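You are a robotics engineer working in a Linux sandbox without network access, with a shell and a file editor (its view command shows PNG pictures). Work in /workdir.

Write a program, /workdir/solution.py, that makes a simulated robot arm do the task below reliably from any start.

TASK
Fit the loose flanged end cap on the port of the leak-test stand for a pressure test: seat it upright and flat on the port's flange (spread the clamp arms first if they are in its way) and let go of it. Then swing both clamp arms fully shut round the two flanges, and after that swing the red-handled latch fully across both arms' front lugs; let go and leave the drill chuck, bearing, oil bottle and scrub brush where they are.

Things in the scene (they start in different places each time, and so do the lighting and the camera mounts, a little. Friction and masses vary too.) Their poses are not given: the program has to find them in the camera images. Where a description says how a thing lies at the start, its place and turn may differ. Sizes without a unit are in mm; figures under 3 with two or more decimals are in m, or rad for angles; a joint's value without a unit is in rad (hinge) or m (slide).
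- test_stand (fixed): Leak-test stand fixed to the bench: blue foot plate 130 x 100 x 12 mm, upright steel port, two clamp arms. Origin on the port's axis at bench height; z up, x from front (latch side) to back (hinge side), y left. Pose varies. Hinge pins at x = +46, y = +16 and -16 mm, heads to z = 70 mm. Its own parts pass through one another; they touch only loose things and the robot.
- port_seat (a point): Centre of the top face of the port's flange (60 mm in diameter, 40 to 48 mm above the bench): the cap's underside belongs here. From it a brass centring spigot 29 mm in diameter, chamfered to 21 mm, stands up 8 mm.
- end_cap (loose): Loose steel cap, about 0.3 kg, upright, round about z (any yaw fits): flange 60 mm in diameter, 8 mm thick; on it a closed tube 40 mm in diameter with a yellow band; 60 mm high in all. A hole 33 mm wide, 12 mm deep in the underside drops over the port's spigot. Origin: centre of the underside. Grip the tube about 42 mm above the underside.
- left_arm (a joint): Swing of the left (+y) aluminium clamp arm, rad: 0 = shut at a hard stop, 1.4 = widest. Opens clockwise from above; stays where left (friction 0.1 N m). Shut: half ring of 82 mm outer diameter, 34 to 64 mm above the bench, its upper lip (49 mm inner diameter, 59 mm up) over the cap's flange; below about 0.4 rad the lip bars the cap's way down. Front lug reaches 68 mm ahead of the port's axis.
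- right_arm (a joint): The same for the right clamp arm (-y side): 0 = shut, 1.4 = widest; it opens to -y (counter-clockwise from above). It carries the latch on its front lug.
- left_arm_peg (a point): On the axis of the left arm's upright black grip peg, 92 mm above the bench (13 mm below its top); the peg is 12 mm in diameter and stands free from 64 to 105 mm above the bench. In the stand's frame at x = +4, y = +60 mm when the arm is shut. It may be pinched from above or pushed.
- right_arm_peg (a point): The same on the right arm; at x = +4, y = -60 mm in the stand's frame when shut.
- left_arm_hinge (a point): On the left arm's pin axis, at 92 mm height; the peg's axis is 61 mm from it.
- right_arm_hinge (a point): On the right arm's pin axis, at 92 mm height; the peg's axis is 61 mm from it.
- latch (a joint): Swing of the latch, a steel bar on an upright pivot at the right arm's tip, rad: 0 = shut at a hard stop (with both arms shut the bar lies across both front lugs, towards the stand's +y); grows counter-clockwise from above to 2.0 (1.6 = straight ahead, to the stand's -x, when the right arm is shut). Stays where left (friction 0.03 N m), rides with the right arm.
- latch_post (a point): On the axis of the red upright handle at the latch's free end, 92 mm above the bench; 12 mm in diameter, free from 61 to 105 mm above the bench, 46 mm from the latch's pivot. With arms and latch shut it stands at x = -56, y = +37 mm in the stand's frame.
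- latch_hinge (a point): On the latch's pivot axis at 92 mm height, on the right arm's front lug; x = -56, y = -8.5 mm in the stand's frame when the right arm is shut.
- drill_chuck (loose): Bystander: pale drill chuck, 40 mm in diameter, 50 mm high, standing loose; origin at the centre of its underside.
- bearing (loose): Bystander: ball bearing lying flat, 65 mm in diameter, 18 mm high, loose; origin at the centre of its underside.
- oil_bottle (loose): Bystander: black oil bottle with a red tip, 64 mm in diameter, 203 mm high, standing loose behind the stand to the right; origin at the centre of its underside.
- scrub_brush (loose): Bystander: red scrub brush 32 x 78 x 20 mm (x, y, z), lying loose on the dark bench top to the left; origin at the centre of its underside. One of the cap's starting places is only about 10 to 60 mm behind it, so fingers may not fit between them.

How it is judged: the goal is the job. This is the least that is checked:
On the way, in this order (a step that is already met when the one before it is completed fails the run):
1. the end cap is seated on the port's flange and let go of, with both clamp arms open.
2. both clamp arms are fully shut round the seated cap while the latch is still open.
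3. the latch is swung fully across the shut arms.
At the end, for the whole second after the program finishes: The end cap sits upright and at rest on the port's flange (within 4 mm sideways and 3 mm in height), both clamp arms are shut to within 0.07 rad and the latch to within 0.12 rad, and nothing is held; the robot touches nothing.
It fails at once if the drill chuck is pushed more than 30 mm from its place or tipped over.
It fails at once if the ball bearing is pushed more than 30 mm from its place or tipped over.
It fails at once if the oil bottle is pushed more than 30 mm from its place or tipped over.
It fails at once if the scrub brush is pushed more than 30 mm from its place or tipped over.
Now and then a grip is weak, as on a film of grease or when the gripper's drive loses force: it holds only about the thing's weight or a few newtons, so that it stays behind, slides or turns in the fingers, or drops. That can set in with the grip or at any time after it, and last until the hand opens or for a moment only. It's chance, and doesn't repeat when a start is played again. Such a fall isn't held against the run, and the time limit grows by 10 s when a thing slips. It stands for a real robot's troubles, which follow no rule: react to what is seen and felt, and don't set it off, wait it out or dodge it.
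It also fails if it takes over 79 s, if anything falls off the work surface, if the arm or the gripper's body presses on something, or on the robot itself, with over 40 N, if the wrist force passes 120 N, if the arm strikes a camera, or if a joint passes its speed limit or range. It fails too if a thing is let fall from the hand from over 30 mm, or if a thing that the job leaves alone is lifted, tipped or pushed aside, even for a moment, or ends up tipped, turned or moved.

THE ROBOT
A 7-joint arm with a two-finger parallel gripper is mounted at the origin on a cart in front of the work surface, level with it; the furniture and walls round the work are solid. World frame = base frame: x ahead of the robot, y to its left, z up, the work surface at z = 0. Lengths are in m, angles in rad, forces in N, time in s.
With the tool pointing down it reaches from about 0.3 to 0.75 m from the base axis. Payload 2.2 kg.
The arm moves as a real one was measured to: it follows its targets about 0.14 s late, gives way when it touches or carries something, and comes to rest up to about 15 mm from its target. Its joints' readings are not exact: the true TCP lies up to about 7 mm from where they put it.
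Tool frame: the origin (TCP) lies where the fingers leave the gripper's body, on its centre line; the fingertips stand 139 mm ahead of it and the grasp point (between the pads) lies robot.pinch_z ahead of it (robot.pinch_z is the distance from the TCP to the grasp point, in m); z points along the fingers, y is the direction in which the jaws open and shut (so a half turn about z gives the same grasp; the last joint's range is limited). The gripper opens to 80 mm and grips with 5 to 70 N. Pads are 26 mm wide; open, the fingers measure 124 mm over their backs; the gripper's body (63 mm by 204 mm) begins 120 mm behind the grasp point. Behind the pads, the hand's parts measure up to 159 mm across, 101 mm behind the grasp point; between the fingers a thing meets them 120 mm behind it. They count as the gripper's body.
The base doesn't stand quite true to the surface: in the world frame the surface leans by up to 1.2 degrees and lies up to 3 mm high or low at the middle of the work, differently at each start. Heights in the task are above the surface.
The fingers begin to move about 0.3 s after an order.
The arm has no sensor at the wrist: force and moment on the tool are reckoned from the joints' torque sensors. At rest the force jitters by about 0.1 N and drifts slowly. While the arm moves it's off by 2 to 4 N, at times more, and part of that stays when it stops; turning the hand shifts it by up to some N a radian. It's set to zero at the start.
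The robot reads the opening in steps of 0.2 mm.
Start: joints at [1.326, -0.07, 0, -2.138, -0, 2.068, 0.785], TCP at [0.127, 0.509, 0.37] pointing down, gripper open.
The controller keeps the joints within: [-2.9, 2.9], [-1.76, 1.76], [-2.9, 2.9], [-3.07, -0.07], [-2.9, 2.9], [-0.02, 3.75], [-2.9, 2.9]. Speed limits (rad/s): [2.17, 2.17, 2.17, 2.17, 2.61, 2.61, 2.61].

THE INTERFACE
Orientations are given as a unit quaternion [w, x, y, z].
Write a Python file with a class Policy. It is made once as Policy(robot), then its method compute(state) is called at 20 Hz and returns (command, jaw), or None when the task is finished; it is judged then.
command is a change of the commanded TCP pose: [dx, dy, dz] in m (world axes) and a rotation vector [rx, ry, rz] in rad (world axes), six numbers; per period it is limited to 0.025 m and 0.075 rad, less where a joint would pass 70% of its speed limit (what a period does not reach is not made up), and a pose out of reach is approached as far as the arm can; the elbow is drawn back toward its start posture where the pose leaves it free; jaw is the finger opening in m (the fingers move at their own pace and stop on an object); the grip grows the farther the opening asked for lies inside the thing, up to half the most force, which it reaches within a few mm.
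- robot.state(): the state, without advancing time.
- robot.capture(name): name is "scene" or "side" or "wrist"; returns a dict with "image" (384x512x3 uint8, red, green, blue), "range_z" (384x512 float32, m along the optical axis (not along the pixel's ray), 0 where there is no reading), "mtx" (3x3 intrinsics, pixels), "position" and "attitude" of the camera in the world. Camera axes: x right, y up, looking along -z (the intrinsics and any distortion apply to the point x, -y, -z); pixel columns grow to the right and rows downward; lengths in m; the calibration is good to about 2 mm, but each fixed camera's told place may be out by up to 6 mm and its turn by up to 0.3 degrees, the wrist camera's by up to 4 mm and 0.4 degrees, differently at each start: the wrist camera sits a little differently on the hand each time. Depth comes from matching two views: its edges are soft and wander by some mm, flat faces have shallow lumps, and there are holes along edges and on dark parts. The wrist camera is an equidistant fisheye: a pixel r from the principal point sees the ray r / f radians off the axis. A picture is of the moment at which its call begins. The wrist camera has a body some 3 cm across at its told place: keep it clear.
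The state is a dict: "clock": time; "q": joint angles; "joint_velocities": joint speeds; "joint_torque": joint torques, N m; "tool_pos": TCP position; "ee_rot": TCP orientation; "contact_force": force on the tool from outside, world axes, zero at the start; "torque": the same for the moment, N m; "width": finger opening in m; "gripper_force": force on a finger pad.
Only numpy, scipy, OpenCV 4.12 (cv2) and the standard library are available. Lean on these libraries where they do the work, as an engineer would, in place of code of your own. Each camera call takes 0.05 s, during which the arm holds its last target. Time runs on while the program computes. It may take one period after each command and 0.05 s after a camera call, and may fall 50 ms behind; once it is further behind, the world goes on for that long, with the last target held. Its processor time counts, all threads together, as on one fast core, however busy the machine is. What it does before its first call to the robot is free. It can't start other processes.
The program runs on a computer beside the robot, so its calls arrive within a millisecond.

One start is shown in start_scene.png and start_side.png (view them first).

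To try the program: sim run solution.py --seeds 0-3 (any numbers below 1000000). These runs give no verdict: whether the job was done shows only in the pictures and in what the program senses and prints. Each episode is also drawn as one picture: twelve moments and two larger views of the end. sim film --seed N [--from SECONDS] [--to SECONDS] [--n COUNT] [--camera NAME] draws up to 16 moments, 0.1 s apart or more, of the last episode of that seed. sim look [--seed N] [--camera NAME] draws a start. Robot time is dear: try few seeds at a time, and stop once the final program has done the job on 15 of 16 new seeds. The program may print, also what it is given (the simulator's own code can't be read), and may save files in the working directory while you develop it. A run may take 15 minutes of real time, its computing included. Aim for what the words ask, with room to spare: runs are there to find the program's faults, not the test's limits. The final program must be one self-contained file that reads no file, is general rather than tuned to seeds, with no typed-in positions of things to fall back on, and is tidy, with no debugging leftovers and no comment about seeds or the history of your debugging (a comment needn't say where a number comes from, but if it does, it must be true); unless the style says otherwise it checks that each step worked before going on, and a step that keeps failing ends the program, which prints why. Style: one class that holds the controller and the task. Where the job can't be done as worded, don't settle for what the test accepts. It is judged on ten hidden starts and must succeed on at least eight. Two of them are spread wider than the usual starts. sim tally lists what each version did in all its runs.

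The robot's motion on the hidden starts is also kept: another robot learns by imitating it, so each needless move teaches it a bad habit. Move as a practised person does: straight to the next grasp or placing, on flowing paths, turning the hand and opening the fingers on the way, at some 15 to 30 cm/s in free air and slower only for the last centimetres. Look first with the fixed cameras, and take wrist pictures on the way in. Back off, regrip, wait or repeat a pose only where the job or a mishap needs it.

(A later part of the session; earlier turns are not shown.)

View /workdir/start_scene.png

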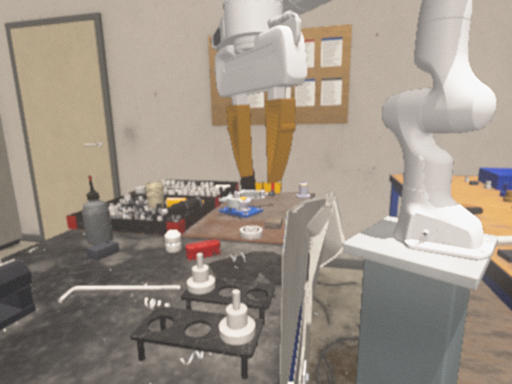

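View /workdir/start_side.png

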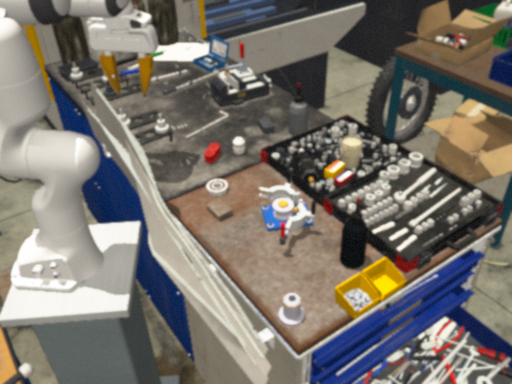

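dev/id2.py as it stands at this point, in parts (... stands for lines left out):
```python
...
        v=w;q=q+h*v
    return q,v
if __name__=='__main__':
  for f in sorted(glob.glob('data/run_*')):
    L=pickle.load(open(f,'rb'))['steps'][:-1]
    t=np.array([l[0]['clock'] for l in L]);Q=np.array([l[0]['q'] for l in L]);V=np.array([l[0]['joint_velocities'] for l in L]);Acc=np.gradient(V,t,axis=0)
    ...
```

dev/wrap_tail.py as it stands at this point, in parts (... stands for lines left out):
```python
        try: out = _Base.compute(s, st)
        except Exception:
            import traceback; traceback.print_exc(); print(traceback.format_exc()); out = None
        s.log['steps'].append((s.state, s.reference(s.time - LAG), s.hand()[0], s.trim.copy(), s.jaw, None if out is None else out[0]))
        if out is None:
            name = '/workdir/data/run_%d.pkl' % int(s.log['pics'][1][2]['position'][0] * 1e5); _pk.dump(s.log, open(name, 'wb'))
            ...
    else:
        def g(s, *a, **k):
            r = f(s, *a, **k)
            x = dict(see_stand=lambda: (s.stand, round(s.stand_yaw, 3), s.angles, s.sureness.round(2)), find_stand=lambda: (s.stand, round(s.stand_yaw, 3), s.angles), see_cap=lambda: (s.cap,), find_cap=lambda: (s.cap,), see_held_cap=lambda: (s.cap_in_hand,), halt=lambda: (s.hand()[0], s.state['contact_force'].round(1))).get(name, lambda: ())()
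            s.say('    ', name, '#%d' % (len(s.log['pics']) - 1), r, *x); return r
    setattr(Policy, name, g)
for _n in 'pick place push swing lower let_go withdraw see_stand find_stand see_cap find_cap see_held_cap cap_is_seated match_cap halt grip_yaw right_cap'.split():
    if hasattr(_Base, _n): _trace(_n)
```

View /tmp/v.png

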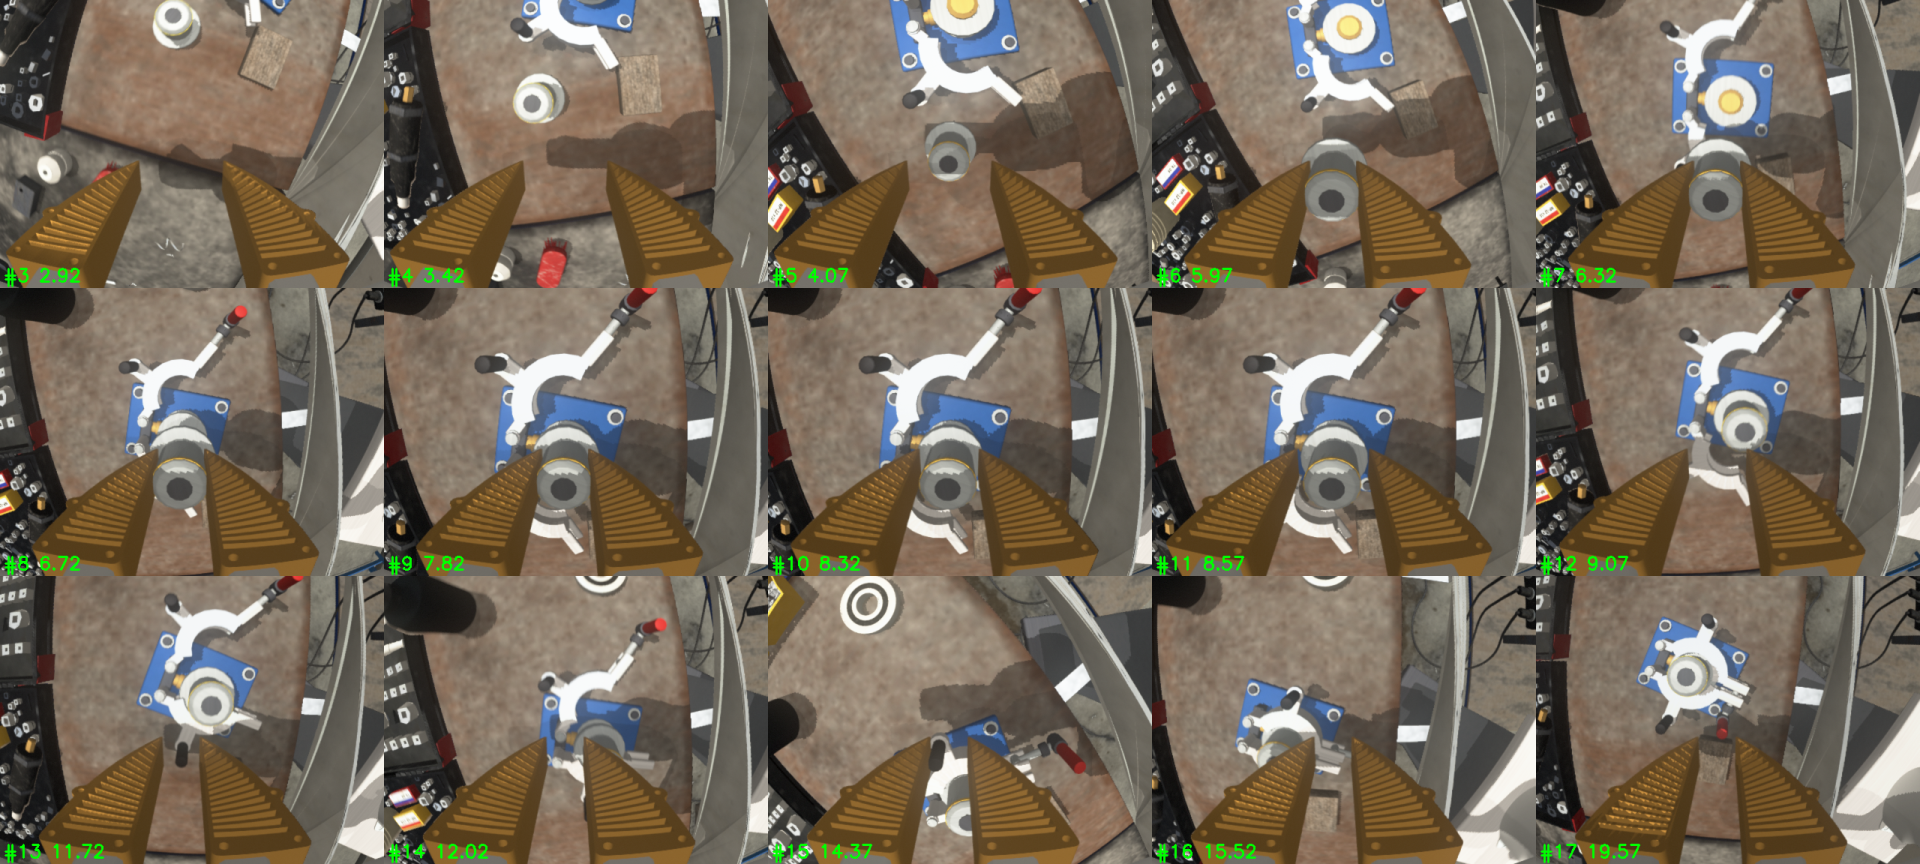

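```bash
cd /workdir; cp solution.py dev/v5.py; python3 - <<'E'
s=open('solution.py').read()
def rep(a,b,new):
    global s
    i=s.index(a);j=s.index(b,i) if b else len(s);s=s[:i]+new+s[j:]
def sub(a,b):
    global s
    assert a in s,a; s=s.replace(a,b)
sub("A hand pose is (x, y, z, yaw) of the grasp point.","A hand pose is (x, y, z, yaw, pitch) of the grasp point; a\npositive pitch leans the hand, about the jaws' axis, towards its camera's side.")
sub("SHUT = (0.04, 0.04, 0.08)","SHUT = (0.05, 0.05, 0.09)")
sub("SPEED, TURN_RATE, ACCELERATION = 0.30, 1.25, 0.9  # peaks within a stroke","SPEED, TURN_RATE, ACCELERATION, RAMP = 0.28, 1.25, 0.8, 0.6  # peaks within a stroke; time to reach them")
sub("UP = np.array([0.0, 0.0, 1.0])\n","UP = np.array([0.0, 0.0, 1.0])\nRISE = np.array([0.0, 0.0, 1.0, 0.0, 0.0])\n")
rep("def upright(","def grid(",'''def upright(up, yaw=0.0):
    """Frame with z along `up`, turned by `yaw`."""
    return from_vector(np.arccos(np.clip(up[2], -1, 1)) * unit(np.cross(UP, up) + 1e-12)) @ spin(yaw)


def ease(u, ramp):
    """Progress 0..1 of a stroke that speeds up and slows down over the share `ramp` of its time."""
    if u > 0.5:
        return 1 - ease(1 - u, ramp)
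    gained = 2 * ramp / np.pi * (1 - np.cos(np.pi / 2 * min(u / ramp, 1))) + max(u - ramp, 0)
    return gained / (1 - 2 * ramp + 4 * ramp / np.pi)


def thinned(points, cell):
    return points[np.unique(np.round(points / cell), axis=0, return_index=True)[1]]


''')
sub('''ARM_TOPS = (arm_top(LEFT), arm_top(RIGHT))
''','''def cap_surface():
    """Points on the cap and their normals."""
    flats = [(0.007, CAP_HEIGHT, 6, 1), (0.015, CAP_HEIGHT, 14, 1), (0.026, FLANGE_HEIGHT, 20, 1), (0.024, 0, 16, -1)]
    walls = [(TUBE_RADIUS, z) for z in (0.02, 0.035, 0.05)] + [(FLANGE_RADIUS, FLANGE_HEIGHT / 2)]
    points = [ring(r, z, count) for r, z, count, _ in flats] + [ring(r, z, 16) for r, z in walls]
    normals = [np.tile(sign * UP, (count, 1)) for *_, count, sign in flats] + [ring(1, 0, 16)] * len(walls)
    return np.vstack(points), np.vstack(normals)


ARM_TOPS = (arm_top(LEFT), arm_top(RIGHT))
STAND_BODY = np.vstack([grid(np.linspace(*PLATE[:2], 12), np.linspace(-PLATE[2], PLATE[2], 9), [PLATE[3]]),
                        ring(0.030, SEAT_Z), ring(0.012, 0.056), PIVOTS[:2] + 0.070 * UP])
CAP_POINTS, CAP_NORMALS = cap_surface()
ANY_AXIS = np.vstack([ring(np.sin(tilt), np.cos(tilt), count)
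                      for tilt, count in ((0, 1), (0.4, 8), (0.85, 12), (1.3, 16), (1.76, 20))])
''')
sub("self.sent_rot[0, 0])]","self.sent_rot[0, 0]), 0]")
sub("self.integral, self.trim = np.zeros(6), np.zeros(6)","self.integral = np.zeros(6)")
sub("        self.trim = (jacobian","        trim = (jacobian");sub("                     + np.clip(error + 0.12","                + np.clip(error + 0.12")
sub("self.trim[3:]","trim[3:]");sub("self.trim[:3]","trim[:3]")
sub("        self.cap, self.not_the_cap = None, []\n        self.cap_in_hand = np.array([0, 0, GRIP_HEIGHT])\n",
"        self.cap, self.cap_axis, self.cap_home, self.not_the_cap = None, UP.copy(), None, []\n        self.held_base, self.held_axis = GRIP_HEIGHT * UP, -UP  # the gripped cap, in the hand's frame\n")
rep("    def fit_cap(self):","    def spread_arms",'''    def fit_cap(self):
        for _ in range(6):
            if self.cap_axis @ self.up > np.cos(0.9):
                yield from self.spread_arms()
            if not (yield from self.pick()):
                continue
            site = yield from (self.place() if abs(self.held_tilt()) < 0.6 else self.stand_cap_up())
            if (yield from self.check_cap(site)):
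                return
        raise RuntimeError("the cap could not be picked up and seated")

''')
sub("self.aim() + [0, 0, 0.075, 0], 0.8) + 0.1","self.aim() + 0.075 * RISE, 0.8) + 0.1")
rep("    def pick(self):","    def swing(",'''    def pick(self):
        """Grip the cap's tube from above; true if it is firmly between the fingers."""
        here = self.aim()
        there, back = (np.linalg.norm((self.cap - p)[:2]) + 1e-3 for p in (here[:3], self.stand))
        turn = self.grip_turn(here[3] + (self.seat_yaw() - here[3]) * there / (there + back))

        def goal():
            return self.grip_pose(*turn)

        def sight(view):
            nonlocal turn
            found = self.see_cap(view)
            if found:
                self.note_clutter(view)
                turn = self.grip_turn(turn[0])
            return found

        self.jaw = JAW_PICK if self.cap_axis @ self.up > 0.99 else JAW_WIDE
        if not (yield from self.approach(goal, 0.070, TIP, sight)):
            self.not_the_cap.append(self.cap)
            yield from self.find_lost_cap(self.cap)
            return False
        arrival = self.move(goal(), 0.85)
        yield from self.until(arrival - 0.55)
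        if self.see_cap(self.look("wrist")):
            self.move(goal(), 0.45)
        yield from self.until(arrival - 0.25)
        self.cap_home = self.cap if self.cap_home is None else self.cap_home
        for _ in range(2):
            self.jaw = JAW_GRIP
            yield from self.until(self.time + 1.1, lambda: self.state["gripper_force"] > 15)
            if self.holding() and self.state["gripper_force"] > 15:
                break
            yield from self.let_go()
        else:
            yield from self.find_lost_cap(self.cap)
            return False
        position, rot = self.hand()
        self.held_base = (self.cap - position) @ rot * [1, 0, 1]
        self.held_axis = unit(self.cap_axis @ rot * [1, 0, 1])
        return True

    def place(self):
        """Carry the cap to the port, seat it and let go; returns where it left the hand."""
        yaw, home = self.seat_yaw(), self.aim()

        def goal():
            return self.carry_pose(self.in_world(SEAT_Z * UP), yaw)

        def sight(view):
            self.see_held_cap(view)
            return self.see_stand(view)

        yield from self.approach(goal, 0.045, GRIP_HEIGHT, sight, self.dropped, check=self.see_held_cap)
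        if self.holding() and min(self.angles[:2]) < ARM_BARS:
            yield from self.set_down(lambda: self.carry_pose(self.cap_home, home[3]))
        else:
            for retry in range(3):
                if retry:
                    yield from self.until(self.move(goal() + 0.035 * RISE, 0.5) + LAG, self.dropped)
                yield from self.lower(goal, sight)
                view = self.look("wrist")
                if self.dropped() or self.cap_is_seated(view):
                    break
                self.see_held_cap(view)
        return (yield from self.let_go())

    def stand_cap_up(self):
        """Turn a cap that was gripped lying, and leave it on its flange's edge to rock upright."""
        tilt = self.held_tilt()
        pitch = -np.sign(tilt) * min(abs(tilt) - 0.3, 0.85)
        here = self.aim()

        def pose(site, yaw):
            base = np.r_[site[:2], self.bench_z(site) + FLANGE_RADIUS * abs(np.sin(tilt + pitch))]
            return np.r_[base - self.attitude(yaw, pitch) @ self.held_base, yaw, pitch]

        obstacles = self.obstacles()

        def merit(choice):
            end = pose(*choice)
            space = np.linalg.norm(obstacles[:, :2] - choice[0][:2], axis=1).min() - FLANGE_RADIUS - 0.015
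            on_way = [self.room(here + (end - here) * u + 0.08 * RISE, obstacles) for u in (0.25, 0.5, 0.75)]
            return (min(space, self.room(end, obstacles), *on_way) - 0.002 * abs(end[3] - here[3])
                    - 0.01 * np.linalg.norm((end - here)[:2]))

        choice = max(((site, yaw) for site in (self.cap, self.cap_home)
                      for yaw in np.arange(*self.yaw_range(site, 0.5), 0.3)), key=merit)
        yield from self.set_down(lambda: pose(*choice))
        site = yield from self.let_go(JAW_WIDE)
        yield from self.until(self.time + 0.5)
        yield from self.until(self.move(self.aim() + 0.09 * RISE) - 0.3)
        yield from self.until(self.move(self.aim() * [1, 1, 1, 1, 0]))
        return site

    def set_down(self, goal):
        yield from self.approach(goal, 0.08, CAP_HEIGHT, self.see_held_cap, self.dropped)
        yield from self.lower(goal, self.see_held_cap)

    def lower(self, goal, sight):
        """Go down to a pose, slowly over the last part, until the cap is felt to land."""
        def landed():
            down = self.hand()[0][2] < goal()[2] + 0.0015
            return self.dropped() or self.state["contact_force"][2] - free > (3.5 if down else 15)

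        if self.dropped():
            return
        free = self.state["contact_force"][2]
        near = self.move(goal() + 0.018 * RISE, 0.75)
        yield from self.until(near - 0.45, landed)
        if not landed():
            sight(self.look("wrist"))
            self.move(goal() + 0.018 * RISE, 0.45)
            yield from self.until(near - 0.25, landed)
        if not landed():
            end = self.move(goal() - 0.008 * RISE, 1.0)
            yield from self.until(near + LAG, landed)
            free = min(self.state["contact_force"][2], free + 2)
            yield from self.until(end + 0.5, landed)
        self.halt()

    def let_go(self, opening=JAW_RELEASE):
        """Open the hand; returns where it was."""
        site = self.hand()[0]
        if self.dropped():
            self.brake()
            opening = JAW_WIDE
        self.jaw = opening
        yield from self.until(self.time + 1.2, lambda: self.state["width"] > opening - 0.014)
        return site

    def check_cap(self, site):
        """True if the cap, which left the hand at `site`, is on its seat; else finds where it is."""
        if self.cap_is_seated(self.look("wrist")):
            return True
        self.sureness[:] = 0
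        yield from self.find_lost_cap(site)
        return np.linalg.norm(self.cap - self.in_world(SEAT_Z * UP)) < 0.004 and self.cap_axis @ self.up > 0.997

    def find_lost_cap(self, site):
        """Find the cap at rest in any pose near `site`, looking from higher up if need be."""
        self.jaw = JAW_WIDE
        for height, offset in ((None, 0), (0.19, 0.05), (0.28, 0.03), (0.28, 0.16), (0.28, -0.08)):
            if height:
                yaw = self.aim()[3]
                lookout = np.r_[site[:2] - offset * spin(yaw)[:2, 0], height, yaw, 0]
                yield from self.approach(lambda: lookout, 0, TIP)
                yield from self.until(self.time + 0.4)
            view = self.look("wrist")
            self.see_stand(view)
            found = self.locate_cap(view, site, 0.25, ANY_AXIS)
            if found:
                self.cap, self.cap_axis = found
                for _ in range(12):
                    before = self.cap
                    yield from self.until(self.time + 0.2)
                    if self.see_cap(self.look("wrist"), 0.06, ANY_AXIS) and np.linalg.norm(self.cap - before) < 0.003:
                        break
                self.clutter = self.without_cap(self.clutter, FLANGE_RADIUS)
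                return
            if self.find_cap():
                return
        raise RuntimeError("the cap is lost: no camera sees it")

    def holding(self):
        return abs(self.state["width"] - 2 * TUBE_RADIUS) < 0.006

    def dropped(self):
        return not self.holding()

    def held_tilt(self):
        return np.arctan2(self.held_axis[0], -self.held_axis[2])

''')
sub("JAW_PICK, JAW_GRIP, JAW_RELEASE, JAW_PUSH = 0.068,","JAW_WIDE, JAW_PICK, JAW_GRIP, JAW_RELEASE, JAW_PUSH = 0.080, 0.068,")
sub("self.see_stand, JAW_PUSH, undone)\n        if undone():\n","self.see_stand, undone, jaw=JAW_PUSH)\n        if undone():\n            self.brake()\n")
sub("return np.r_[side * spin(yaw)[:, 1], 0]","return np.r_[side * spin(yaw)[:, 1], 0, 0]")
sub("self.push_yaw(joint, start, end, angle)]","self.push_yaw(joint, start, end, angle), 0]")
rep("    def yaw_range","    def push_yaw",'''    @staticmethod
    def yaw_range(position, margin=0.0):
        """Hand yaws that keep the last joint off its limits."""
        bearing = np.arctan2(position[1], position[0])
        return bearing - 1.95 + margin, bearing + 3.4 - margin

    def seat_yaw(self):
        """The cap is seated with the hand already turned for the left arm's peg."""
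        return self.push_yaw(LEFT, self.angles[LEFT], 0.0, self.angles[LEFT])

    def carry_pose(self, base, yaw):
        """The hand pose that holds the cap upright with its underside at `base`."""
        pitch = -self.held_tilt() if abs(self.held_tilt()) > 0.06 else 0.0
        return np.r_[base - self.attitude(yaw, pitch) @ self.held_base, yaw, pitch]

''')
sub("        return np.vstack([self.clutter, self.moving_parts(self.angles)])\n",
'''        return np.vstack([self.clutter, self.stand_points()])

    def stand_points(self):
        return np.vstack([self.moving_parts(self.angles)[::2], np.c_[self.in_world(STAND_BODY)[:, :2], STAND_BODY[:, 2]]])
''')
rep("    def grip_yaw(","    # ------------------------------------------------------------------ motion control",'''    def room(self, pose, obstacles):
        """Clearance, up to 20 mm, of the open hand at a pose; lower still where the wrist is strained."""
        rot = self.attitude(*pose[3:])
        x, y, z = ((obstacles + (self.bench_z(pose) + 0.010) * UP - pose[:3]) @ rot).T
        behind = TIP - z
        is_body = behind > 0.12
        half_y = np.where(is_body, 0.102, JAW_PICK / 2 + np.clip(0.015 + 0.3 * behind, 0.022, 0.04))
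        past_x = np.maximum(x - np.where(is_body, np.where(behind > 0.16, 0.10, 0.032), 0.014),
                            -x - np.where(is_body, np.where(behind > 0.2, 0.06, 0.032), 0.014))
        gaps = np.hypot(np.maximum(past_x, 0), np.maximum(abs(y) - half_y, 0))[behind > 0]
        wrist = np.linalg.norm(pose[:2] - 0.4 * rot[:2, 2])
        strain = max(0, abs(wrist - 0.53) - 0.17) if abs(pose[4]) > 0.1 else 0
        return np.sort(np.r_[gaps[gaps < 0.02], [0.02] * 4])[:4].mean() - 1e-4 * np.sum(gaps == 0) - 0.3 * strain

    def grip_pose(self, yaw, pitch):
        point = self.cap + GRIP_HEIGHT * self.cap_axis
        point[2] = max(point[2], self.bench_z(point) + TIP + 0.008)
        return np.r_[point, yaw, pitch]

    def grip_turn(self, wanted):
        """Yaw and pitch for the grip: along the cap's axis, with room to spare, near the `wanted` yaw."""
        obstacles = self.obstacles()
        tilted = self.cap_axis @ self.up < 0.995
        distance = np.linalg.norm(obstacles[:, :2] - self.cap[:2], axis=1)
        obstacles = obstacles[distance < 0.1 + obstacles[:, 2] * (2 if tilted else 0.3)]
        yaws = wanted + np.arange(-3.2, 3.21, 0.1)
        if tilted:
            yaws = np.r_[yaws, np.arctan2(self.cap_axis[1], self.cap_axis[0]) + np.pi * np.arange(-1, 3)]

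        def choices():
            for yaw in np.unique(np.clip(yaws, *self.yaw_range(self.cap))):
                axis = self.cap_axis @ upright(self.up, yaw)
                lean = np.arctan2(axis[0], axis[2]) if tilted else 0.0
                for pitch in {np.clip(lean, -limit, limit) for limit in (0.3, 0.6)}:
                    misfit = 0.3 * axis[1] ** 2 + 0.02 * abs(lean - pitch) + 0.005 * abs(yaw - wanted)
                    yield self.room(self.grip_pose(yaw, pitch), obstacles) - misfit, yaw, pitch

        return max(choices())[1:]

    def approach(self, goal, hover, hang, sight=None, abort=lambda: False, jaw=None, check=None):
        """Fly over all obstacles to above `goal()`, steering by wrist pictures on the way in.

        `hang` is how far the hand or its load reaches below the grasp point; `check` gets a picture
        after the lift. Returns just before arrival, so that the descent blends in; true if `sight`
        found what it looked for.
        """
        start, end = self.aim(), goal()
        travel = end[:2] - start[:2]
        distance = max(np.linalg.norm(travel), 1e-6)
        points = self.obstacles()
        along = np.clip((points[:, :2] - start[:2]) @ travel / distance ** 2, 0, 1)
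        near = np.linalg.norm(points[:, :2] - start[:2] - along[:, None] * travel, axis=1) < 0.06
        needed = points[near, 2] + self.bench_z(points[near]) + hang + 0.02
        passed = np.clip(along[near] + 0.06 / distance, 0, 1)
        top = max(start[2], end[2] + hover, needed.max(initial=0))
        above = max(hover, (top - (top - needed) / passed).max(initial=0) - end[2]) * RISE

        risen = self.time
        if top > start[2] + 0.005:
            risen = self.move(start + (top - start[2]) * RISE)
            share = (needed[along[near] * distance < 0.07].max(initial=0) - 0.02 - start[2]) / (top - start[2])
            share = np.arccos(1 - 2 * np.clip(share, 0.3, 1)) / np.pi
            yield from self.until(self.time + share * (risen - self.time) - PERIOD, abort)
        if abort():
            return False
        self.jaw = jaw or self.jaw
        arrival = self.move(end + above)
        if check and distance > 0.17:
            yield from self.until(risen, abort)
            check(self.look("wrist"))
            self.move(goal() + above, 0.5)
        seen = False
        for gap in (0.13, 0.065, 0.012) if sight else ():
            if distance < gap > 0.1:
                continue
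            yield from self.until(arrival + 0.4, lambda: abort() or self.gap() < gap)
            if abort():
                return False
            seen = bool(sight(self.look("wrist"))) or seen
            arrival = max(arrival, self.move(goal() + above, arrival - self.time))
            if seen and gap < 0.1:
                break
            yield
        yield from self.until(arrival - 0.3, abort)
        return seen

''')
rep("    def attitude(","    def aim(",'''    def attitude(self, yaw, pitch):
        return upright(self.hand_up, yaw) @ from_vector([0, pitch, 0]) * [1, -1, -1]

    def reference(self, time):
        return self.base + sum(path(min(max((time - begin) / span, 0), 1)) for begin, span, path in self.strokes)

    def twist(self, time):
        before, after = self.reference(time - PERIOD), self.reference(time + PERIOD)
        rate = (after - before) / (2 * PERIOD)
        return np.r_[rate[:3], spin(after[3]) @ [0, rate[4], rate[3]]]

''')
rep("        self.strokes.append((self.time, span, path))","    def until(",'''        self.strokes.append((self.time, span, lambda u: path(ease(u, min(0.5, RAMP / span)))))
        return self.time + span

    def move(self, pose, at_least=0.0):
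        step = pose - self.aim()
        length = np.linalg.norm(step[:3])
        steady = max(length / SPEED, np.hypot(step[3], 1.5 * step[4]) / TURN_RATE)
        span = max(at_least, 0.3, min(np.pi / 2 * steady, steady + (2 - 4 / np.pi) * RAMP),
                   min(np.pi * np.sqrt(length / (2 * ACCELERATION)), 2 * RAMP))
        return self.stroke(lambda u: step * u, span)

    def halt(self):
        """End all strokes where the hand has met something."""
        self.base = np.r_[self.hand()[0], self.reference(self.time)[3:]]
        self.strokes = []

    def brake(self):
        """End all strokes by coasting to a stop."""
        past, last, now = (self.reference(self.time - ago) for ago in (LAG, PERIOD, 0))
        self.base = past
        self.strokes = [(self.time - LAG, LAG, lambda u: (now - past) * u),
                        (self.time, 0.35, lambda u: (now - last) / PERIOD * 0.35 * (u - u * u / 2))]

''')
sub("self.attitude(due[3])","self.attitude(*due[3:])");sub("self.attitude(pose[3])","self.attitude(*pose[3:])")
sub("        self.find_cap(views)\n","        if not self.find_cap(views):\n            raise RuntimeError(\"the cap is not seen standing on the bench\")\n")
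sub('''            raise RuntimeError("the cap is not seen standing on the bench")
        self.cap = np.r_[base[:2], self.bench_z(base)]
        self.clutter = self.without_cap(np.vstack(clouds), FLANGE_RADIUS + 0.01)
''','''            return False
        self.cap, self.cap_axis = np.r_[base[:2], self.bench_z(base)], self.up
        self.clutter = thinned(self.without_cap(np.vstack(clouds), FLANGE_RADIUS + 0.01), 0.005)
        return True
''')
sub("        if merit < 0.9:","        if merit < (1.1 if self.cap_home is not None else 0.9):")
rep("        parts = np.vstack([self.moving_parts(self.angles)[::2, :2],","        return points[~is_stand","        is_stand = cKDTree(self.stand_points()[:, :2]).query(points[:, :2], distance_upper_bound=0.018)[0] < 0.018\n")
sub("        return points[np.linalg.norm(points[:, :2] - self.cap[:2], axis=1) > radius]",
"""        ends = [self.cap + z * self.cap_axis for z in (0, CAP_HEIGHT / 2, CAP_HEIGHT - 0.01)]
        return points[np.all([np.linalg.norm(points[:, :2] - end[:2], axis=1) > radius for end in ends], 0)]""")
sub("        new = new[np.linalg.norm(new[:, :2] - self.cap[:2], axis=1) < 0.12]","        new = thinned(new[np.linalg.norm(new[:, :2] - self.cap[:2], axis=1) < 0.12], 0.004)")
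sub("for top in tops[np.unique(np.round(tops[:, :2] / 0.015), axis=0, return_index=True)[1]]:","for top in thinned(tops[:, :2], 0.015):")
sub("tree.query_ball_point(top[:2], 0.03)","tree.query_ball_point(top, 0.03)")
rep("    def match_cap(","    def cap_is_seated",'''    def locate_cap(self, view, centre, radius, axes):
        """Search a wrist picture round `centre` for the cap along any of `axes`; (base, axis) or None."""
        points = view.points[::3, ::3][view.height[::3, ::3] > 0.004].astype(float)
        points = points[np.linalg.norm(points[:, :2] - centre[:2], axis=1) < radius + 0.06]
        x, y, z = ((points - view.hand) @ view.hand_rot).T
        points = points[(abs(y) < view.width / 2 - 0.003) | (abs(x) > 0.017) | (z > TIP + 0.005)]
        # Any raised point may be the one straight above the middle of the cap's tube.
        tops = points[((points - view.bench_point) @ view.up > 0.033)
                      & (np.linalg.norm(points[:, :2] - centre[:2], axis=1) < radius)]
        if len(tops) < 30:
            return None
        middles = thinned(tops, 0.008) - 0.021 * UP
        guesses = []
        for axis in axes:
            bases = middles - 0.04 * axis
            scores = self.cap_agreement(view, bases, axis, 0.006)
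            guesses.append((scores.max(), bases[scores.argmax()], axis))
        for _, base, axis in sorted(guesses, key=lambda guess: -guess[0])[:5]:
            base, axis = self.fit_cap_shape(points, base, axis)
            if self.cap_agreement(view, base[None], axis, 0.003)[0] > 0.5:
                return base, axis
        return None

    def cap_agreement(self, view, bases, axis, tolerance):
        """For caps at `bases`: the share of their surface that is seen, less twice that seen through."""
        rot = upright(axis)
        facing = CAP_NORMALS @ rot.T @ unit(view.origin - bases.mean(0)) > 0.35
        points = bases[:, None] + CAP_POINTS[facing] @ rot.T
        beyond = self.sample(view, view.depth, points) - (view.origin - points) @ view.rot[:, 2]
        buried = ((bases - view.bench_point) @ view.up + (CAP_POINTS @ rot.T @ view.up).min()) < -1.5 * tolerance
        return np.mean(abs(beyond) < tolerance, 1) - 2 * np.mean(beyond > tolerance, 1) - buried

    @staticmethod
    def fit_cap_shape(points, base, axis):
        """Move a guess of the cap's base and axis so that the points near it lie on its surface."""
        across = upright(axis)[:, :2]

        def pose(v):
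            return base + v[:3], unit(axis + 20 * across @ v[3:])

        def distances(v, points):
            origin, direction = pose(v)
            z = (points - origin) @ direction
            r = np.linalg.norm(np.cross(points - origin, direction), axis=1)
            return np.minimum(np.maximum(r - TUBE_RADIUS, abs(z - CAP_HEIGHT / 2) - CAP_HEIGHT / 2),
                              np.maximum(r - FLANGE_RADIUS, abs(z - FLANGE_HEIGHT / 2) - FLANGE_HEIGHT / 2))

        v = np.zeros(5)
        for gate, scale in ((0.010, 0.003), (0.004, 0.001)):
            near = points[abs(distances(v, points)) < gate]
            near = near[::len(near) // 400 + 1]
            v = least_squares(lambda v: np.r_[distances(v, near), 0.2 * v], v, loss="cauchy", f_scale=scale,
                              max_nfev=12).x
        return pose(v)

    def see_cap(self, view, radius=0.035, axes=None):
        """Refine the pose of the cap that lies free."""
        found = self.locate_cap(view, self.cap + 0.04 * self.cap_axis, radius, [self.cap_axis] if axes is None else axes)
        if found:
            self.cap, self.cap_axis = base, axis = found
            if axis @ view.up > 0.995 and (base - view.bench_point) @ view.up < 0.004:
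                self.cap, self.cap_axis = self.on_bench(view, base + GRIP_HEIGHT * axis), view.up
        return found is not None

    def see_held_cap(self, view):
        """Measure how the cap sits in the fingers: it may have slid or turned."""
        axes = [view.hand_rot @ from_vector([0, turn, 0]) @ self.held_axis for turn in (0, -0.4, 0.4)]
        found = self.locate_cap(view, view.hand, 0.025, axes)
        if found:
            self.held_base, self.held_axis = (found[0] - view.hand) @ view.hand_rot, found[1] @ view.hand_rot
        return found is not None

''')
sub("upright(view.up, 0).T","upright(view.up).T")
open('solution.py','w').write(s)
E
sed -i 's/s.trim.copy()/s.integral.copy()/; s/s.cap_in_hand,/s.held_base, s.held_axis/; s/see_cap=lambda: (s.cap,)/see_cap=lambda: (s.cap, s.cap_axis)/; s/grip_yaw right_cap/grip_turn stand_cap_up find_lost_cap check_cap locate_cap/' dev/wrap_tail.py
cat > dev/off2.py <<'E'
import sys;sys.path.insert(0,'dev')
from off import *
class P(S.Policy):
    def cap_agreement(s,v,b,a,t):
        r=S.Policy.cap_agreement(s,v,b,a,t)
        if t<0.004: s.sc=r[0]
        return r
for f in sorted(glob.glob('data/run_*')):
    L=pickle.load(open(f,'rb'));d=dict(state=L['pics'][0][1],wrist=L['pics'][0][2],side=L['pics'][1][2],scene=L['pics'][2][2])
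    r=R(d);p=P(r);t=time.time();p.survey();print(f,'%.2f'%(time.time()-t),p.cap,len(p.clutter))
    for l in L['txt']:
        w=l.split()
        if w[1] in('see_cap','see_held_cap'):
            n,st,c=L['pics'][int(w[2][1:])];r.st=st;r.w=c;v=p.look('wrist');t=time.time();p.sc=-9
            if w[1]=='see_cap':
                ok=p.see_cap(v);t1=time.time()-t;p.note_clutter(v);g=p.grip_turn(-1);o=(p.cap,np.array(g))
            else: ok=p.see_held_cap(v);t1=time.time()-t;o=(p.held_base*1000,p.held_tilt().round(3))
            t2=time.time()-t;sc=p.sc;t=time.time();a=p.locate_cap(v,v.hand,0.25,S.ANY_AXIS)
            print('  ',w[1],ok,'%.2f'%sc,*o,'ms %d %d'%(t1*1e3,t2*1e3),'| was',' '.join(w[3:]),'| any',a and a[0],'%.2f %dms'%(p.sc,(time.time()-t)*1e3))
E
OMP_NUM_THREADS=1 OPENBLAS_NUM_THREADS=1 python3 dev/off2.py
```

```text
data/run_36076.pkl 0.23 [ 0.528 -0.124  0.002] 17444
   see_cap True 0.75 [ 0.526 -0.13   0.   ] [-1.  0.] ms 12 23 | was True [ 0.5257 -0.1295 0.0002] | any [ 0.526 -0.13   0.   ] 0.75 136ms
   see_cap True 0.78 [ 0.525 -0.13  -0.   ] [-1.  0.] ms 8 19 | was True [ 0.5251 -0.1303 -0. ] | any [ 0.525 -0.129  0.   ] 0.78 118ms
   see_cap True 0.80 [ 0.526 -0.129 -0.   ] [-1.  0.] ms 6 15 | was True [ 0.526 -0.1294 -0.0002] | any [ 0.526 -0.129 -0.   ] 0.80 84ms
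   see_held_cap True 0.60 [-1.721  0.22  42.423] 0.003 ms 7 7 | was True [-0.0017 0.0002 0.0424] | any [ 0.508 -0.018  0.121] 0.60 120ms
   see_held_cap True 0.58 [-1.731  0.124 42.484] 0.002 ms 8 8 | was True [-0.0018 -0. 0.0424] | any [0.494 0.049 0.122] 0.58 153ms
   see_held_cap True 0.67 [-1.969  0.198 42.315] 0.007 ms 9 9 | was True [-0.002 0.0002 0.0423] | any [0.485 0.099 0.121] 0.67 131ms
   see_held_cap True 0.60 [-1.65   0.216 42.364] 0.002 ms 7 7 | was True [-0.0017 -0. 0.0424] | any [0.485 0.102 0.117] 0.60 129ms
   see_held_cap True 0.62 [-1.728  0.321 42.303] 0.004 ms 8 8 | was True [-0.0017 0.0003 0.0423] | any [0.483 0.103 0.048] 0.62 114ms
data/run_37307.pkl 0.23 [ 0.509 -0.098  0.005] 17272
   see_cap True 0.78 [ 0.515 -0.104 -0.001] [-1.  0.] ms 9 21 | was True [ 0.5147 -0.1039 -0.0007] | any [ 0.515 -0.104 -0.001] 0.78 148ms
   see_cap True 0.78 [ 0.514 -0.102 -0.001] [-1.  0.] ms 9 19 | was True [ 0.5138 -0.1022 -0.0008] | any [ 0.514 -0.102 -0.001] 0.78 132ms
   see_cap True 0.78 [ 0.514 -0.103 -0.001] [-1.  0.] ms 7 18 | was True [ 0.5139 -0.1032 -0.0009] | any [ 0.514 -0.103 -0.001] 0.78 127ms
   see_held_cap True 0.68 [-1.337 -0.409 40.205] 0.009 ms 8 8 | was True [-0.0013 -0.0004 0.0402] | any [ 0.518 -0.054  0.123] 0.68 134ms
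   see_held_cap True 0.71 [-1.248  0.001 40.27 ] 0.003 ms 8 8 | was True [-0.0013 0. 0.0403] | any [0.52  0.012 0.127] 0.71 140ms
   see_held_cap True 0.66 [-1.47  -0.209 40.131] 0.013 ms 8 8 | was True [-0.0013 -0.0004 0.0402] | any None -0.22 168ms
   see_held_cap True 0.73 [-1.503 -0.001 40.16 ] 0.013 ms 7 7 | was True [-0.0015 -0. 0.0402] | any [0.525 0.066 0.122] 0.73 151ms
   see_held_cap True 0.73 [-1.142 -0.09  40.086] 0.003 ms 7 7 | was True [-0.0012 -0. 0.0401] | any [0.525 0.065 0.05 ] 0.70 113ms
data/run_39647.pkl 0.23 [0.431 0.456 0.012] 16391
   see_cap True 0.80 [0.428 0.45  0.01 ] [-1.  0.] ms 7 17 | was True [0.4285 0.4495 0.0101] | any [0.428 0.45  0.01 ] 0.80 85ms
   see_cap True 0.78 [0.428 0.449 0.01 ] [-1.  0.] ms 6 15 | was True [0.4275 0.4494 0.0098] | any [0.428 0.449 0.01 ] 0.78 31ms
   see_cap True 0.80 [0.428 0.45  0.009] [-1.  0.] ms 5 15 | was True [0.4283 0.4496 0.0095] | any [0.429 0.449 0.009] 0.80 36ms
   see_held_cap True 0.65 [-0.415 -0.117 39.815] 0.0 ms 8 8 | was True [-0.0005 -0.0001 0.0398] | any None 0.29 157ms
   see_held_cap True 0.71 [-0.529 -0.075 39.817] 0.005 ms 7 7 | was True [-0.0005 -0.0001 0.0398] | any [0.515 0.152 0.092] 0.71 133ms
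   see_held_cap True 0.71 [-0.384  0.147 39.847] 0.001 ms 9 9 | was True [-0.0004 0.0002 0.0398] | any None -1.29 171ms
   see_held_cap True 0.69 [-0.541  0.28  39.657] 0.004 ms 8 8 | was True [-0.0005 0.0003 0.0397] | any [0.525 0.093 0.054] 0.69 107ms
data/run_39786.pkl 0.23 [0.346 0.399 0.005] 17068
   see_cap True 0.67 [0.355 0.403 0.003] [-1.  0.] ms 7 18 | was True [0.3549 0.4035 0.0034] | any [0.355 0.403 0.003] 0.67 146ms
   see_cap True 0.75 [0.354 0.403 0.003] [-1.  0.] ms 7 17 | was True [0.3541 0.403 0.0029] | any None -0.62 110ms
   see_cap True 0.78 [0.354 0.404 0.003] [-1.  0.] ms 7 17 | was True [0.3536 0.4037 0.0026] | any [0.354 0.403 0.002] 0.78 37ms
   see_held_cap True 0.68 [-0.544 -0.098 40.673] 0.005 ms 8 8 | was True [-0.0006 -0.0001 0.0407] | any [0.483 0.165 0.093] 0.68 120ms
   see_held_cap True 0.64 [-0.61  -0.191 40.713] 0.008 ms 8 8 | was True [-0.0005 -0.0003 0.0408] | any [0.514 0.11  0.094] 0.64 132ms
   see_held_cap True 0.68 [-0.567  0.061 40.707] 0.008 ms 9 9 | was True [-0.0006 0.0001 0.0407] | any [0.546 0.063 0.09 ] 0.68 139ms
   see_held_cap True 0.70 [-0.633 -0.175 40.527] 0.01 ms 9 9 | was True [-0.0006 -0.0002 0.0405] | any None -1.05 161ms
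data/run_39925.pkl 0.22 [0.488 0.476 0.008] 16931
   see_cap False -9.00 [0.488 0.476 0.008] [-1.  0.] ms 0 12 | was False [0.649 0.3196 0.0082] | any None -0.33 163ms
   see_cap True 0.67 [0.491 0.469 0.003] [-1.  0.] ms 6 18 | was False [0.649 0.3196 0.0082] | any [0.49  0.469 0.003] 0.62 185ms
   see_cap False -9.00 [0.491 0.469 0.003] [-1.  0.] ms 0 13 | was False [0.649 0.3196 0.0082] | any None -0.18 234ms
   see_cap True 0.72 [0.491 0.469 0.004] [-1.  0.] ms 6 19 | was True [0.4907 0.4686 0.0039] | any None -0.12 196ms
   see_cap True 0.73 [0.491 0.469 0.004] [-1.  0.] ms 6 19 | was True [0.4905 0.4689 0.0041] | any [0.49  0.469 0.004] 0.73 100ms
   see_cap True 0.75 [0.49  0.469 0.004] [-1.  0.] ms 8 21 | was True [0.4903 0.4685 0.0043] | any [0.49  0.469 0.005] 0.75 64ms
   see_held_cap True 0.71 [ 1.922 -0.015 41.064] 0.003 ms 9 9 | was True [ 0.0019 -0. 0.0411] | any None -0.54 161ms
   see_held_cap True 0.73 [ 1.906  0.235 41.089] 0.003 ms 8 8 | was True [0.0019 0.0002 0.0411] | any [0.504 0.23  0.091] 0.73 179ms
   see_held_cap True 0.75 [ 1.749  0.371 41.029] 0.004 ms 8 8 | was True [0.0018 0.0004 0.041 ] | any [0.504 0.172 0.089] 0.75 146ms
   see_held_cap True 0.75 [ 2.098  0.04  41.033] 0.002 ms 10 10 | was True [0.0021 0.0001 0.041 ] | any [0.504 0.176 0.048] 0.75 108ms
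data/run_40880.pkl 0.22 [0.361 0.454 0.005] 16734
   see_cap True 0.78 [0.37  0.451 0.003] [-1.  0.] ms 7 17 | was True [0.3695 0.4508 0.003 ] | any None 0.38 118ms
   see_cap True 0.75 [0.37  0.451 0.003] [-1.  0.] ms 7 17 | was True [0.3701 0.4512 0.0034] | any [0.37  0.451 0.003] 0.75 49ms
   see_cap True 0.80 [0.371 0.451 0.004] [-1.  0.] ms 7 17 | was True [0.3706 0.4513 0.0036] | any [0.371 0.451 0.004] 0.80 46ms
   see_held_cap True 0.59 [-2.003  0.006 39.952] 0.005 ms 8 8 | was True [-0.002 -0. 0.0399] | any [0.471 0.148 0.089] 0.59 154ms
   see_held_cap True 0.70 [-2.147 -0.121 39.909] 0.007 ms 7 7 | was True [-0.0021 -0.0001 0.0399] | any [0.486 0.092 0.09 ] 0.70 160ms
   see_held_cap True 0.70 [-2.206 -0.219 39.904] 0.009 ms 8 8 | was True [-0.0022 -0.0002 0.0399] | any [0.502 0.039 0.088] 0.70 153ms
   see_held_cap True 0.68 [-2.133 -0.267 39.824] 0.009 ms 9 9 | was True [-0.0021 -0.0003 0.0398] | any [0.507 0.035 0.044] 0.68 114ms
data/run_41144.pkl 0.24 [0.493 0.212 0.004] 16564
   see_cap True 0.78 [0.503 0.199 0.003] [-1.574  0.   ] ms 9 19 | was True [0.5032 0.1986 0.0026] | any [0.503 0.199 0.003] 0.78 87ms
   see_cap True 0.78 [0.502 0.199 0.002] [-1.3  0. ] ms 7 18 | was True [0.5023 0.1989 0.0017] | any [0.502 0.199 0.002] 0.78 90ms
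   see_cap True 0.75 [0.502 0.199 0.001] [-1.3  0. ] ms 7 18 | was True [0.5016 0.1986 0.0011] | any [0.501 0.198 0.001] 0.75 113ms
   see_held_cap True 0.68 [-2.347 -0.101 40.542] 0.012 ms 7 7 | was True [-0.0023 -0.0001 0.0405] | any [0.5   0.188 0.125] 0.68 115ms
   see_held_cap True 0.65 [-2.096 -0.035 40.535] 0.007 ms 8 8 | was True [-0.0021 -0. 0.0405] | any [0.491 0.103 0.123] 0.65 132ms
   see_held_cap True 0.66 [-2.248 -0.111 40.6  ] 0.009 ms 8 8 | was True [-0.0024 -0.0002 0.0405] | any [0.49  0.045 0.121] 0.66 129ms
   see_held_cap True 0.71 [-2.228 -0.093 40.367] 0.008 ms 9 9 | was True [-0.0022 -0.0003 0.0404] | any [0.489 0.049 0.05 ] 0.71 120ms
data/run_41507.pkl 0.25 [0.377 0.409 0.005] 17147
   see_cap True 0.70 [0.382 0.419 0.003] [-0.4  0. ] ms 7 17 | was True [0.3823 0.4186 0.0033] | any [0.382 0.419 0.003] 0.70 101ms
   see_cap True 0.80 [0.38  0.418 0.003] [-0.5  0. ] ms 7 18 | was True [0.3801 0.4183 0.0027] | any [0.38  0.418 0.003] 0.80 65ms
   see_cap True 0.82 [0.38  0.419 0.002] [-0.5  0. ] ms 6 18 | was True [0.3803 0.4189 0.0022] | any [0.38  0.42  0.002] 0.80 42ms
   see_held_cap True 0.67 [-0.497  0.107 40.495] 0.0 ms 9 9 | was True [-0.0005 0.0001 0.0405] | any [0.437 0.228 0.091] 0.67 154ms
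   see_held_cap True 0.73 [-0.536 -0.127 40.422] 0.002 ms 8 8 | was True [-0.0005 -0. 0.0404] | any [0.45  0.183 0.092] 0.73 156ms
   see_held_cap True 0.69 [-0.58  -0.018 40.344] 0.002 ms 9 9 | was True [-0.0006 -0. 0.0403] | any [0.469 0.124 0.092] 0.69 132ms
   see_held_cap True 0.67 [-0.6    0.073 40.264] 0.005 ms 10 10 | was True [-0.0007 0.0003 0.0402] | any [0.469 0.123 0.05 ] 0.65 127ms
```

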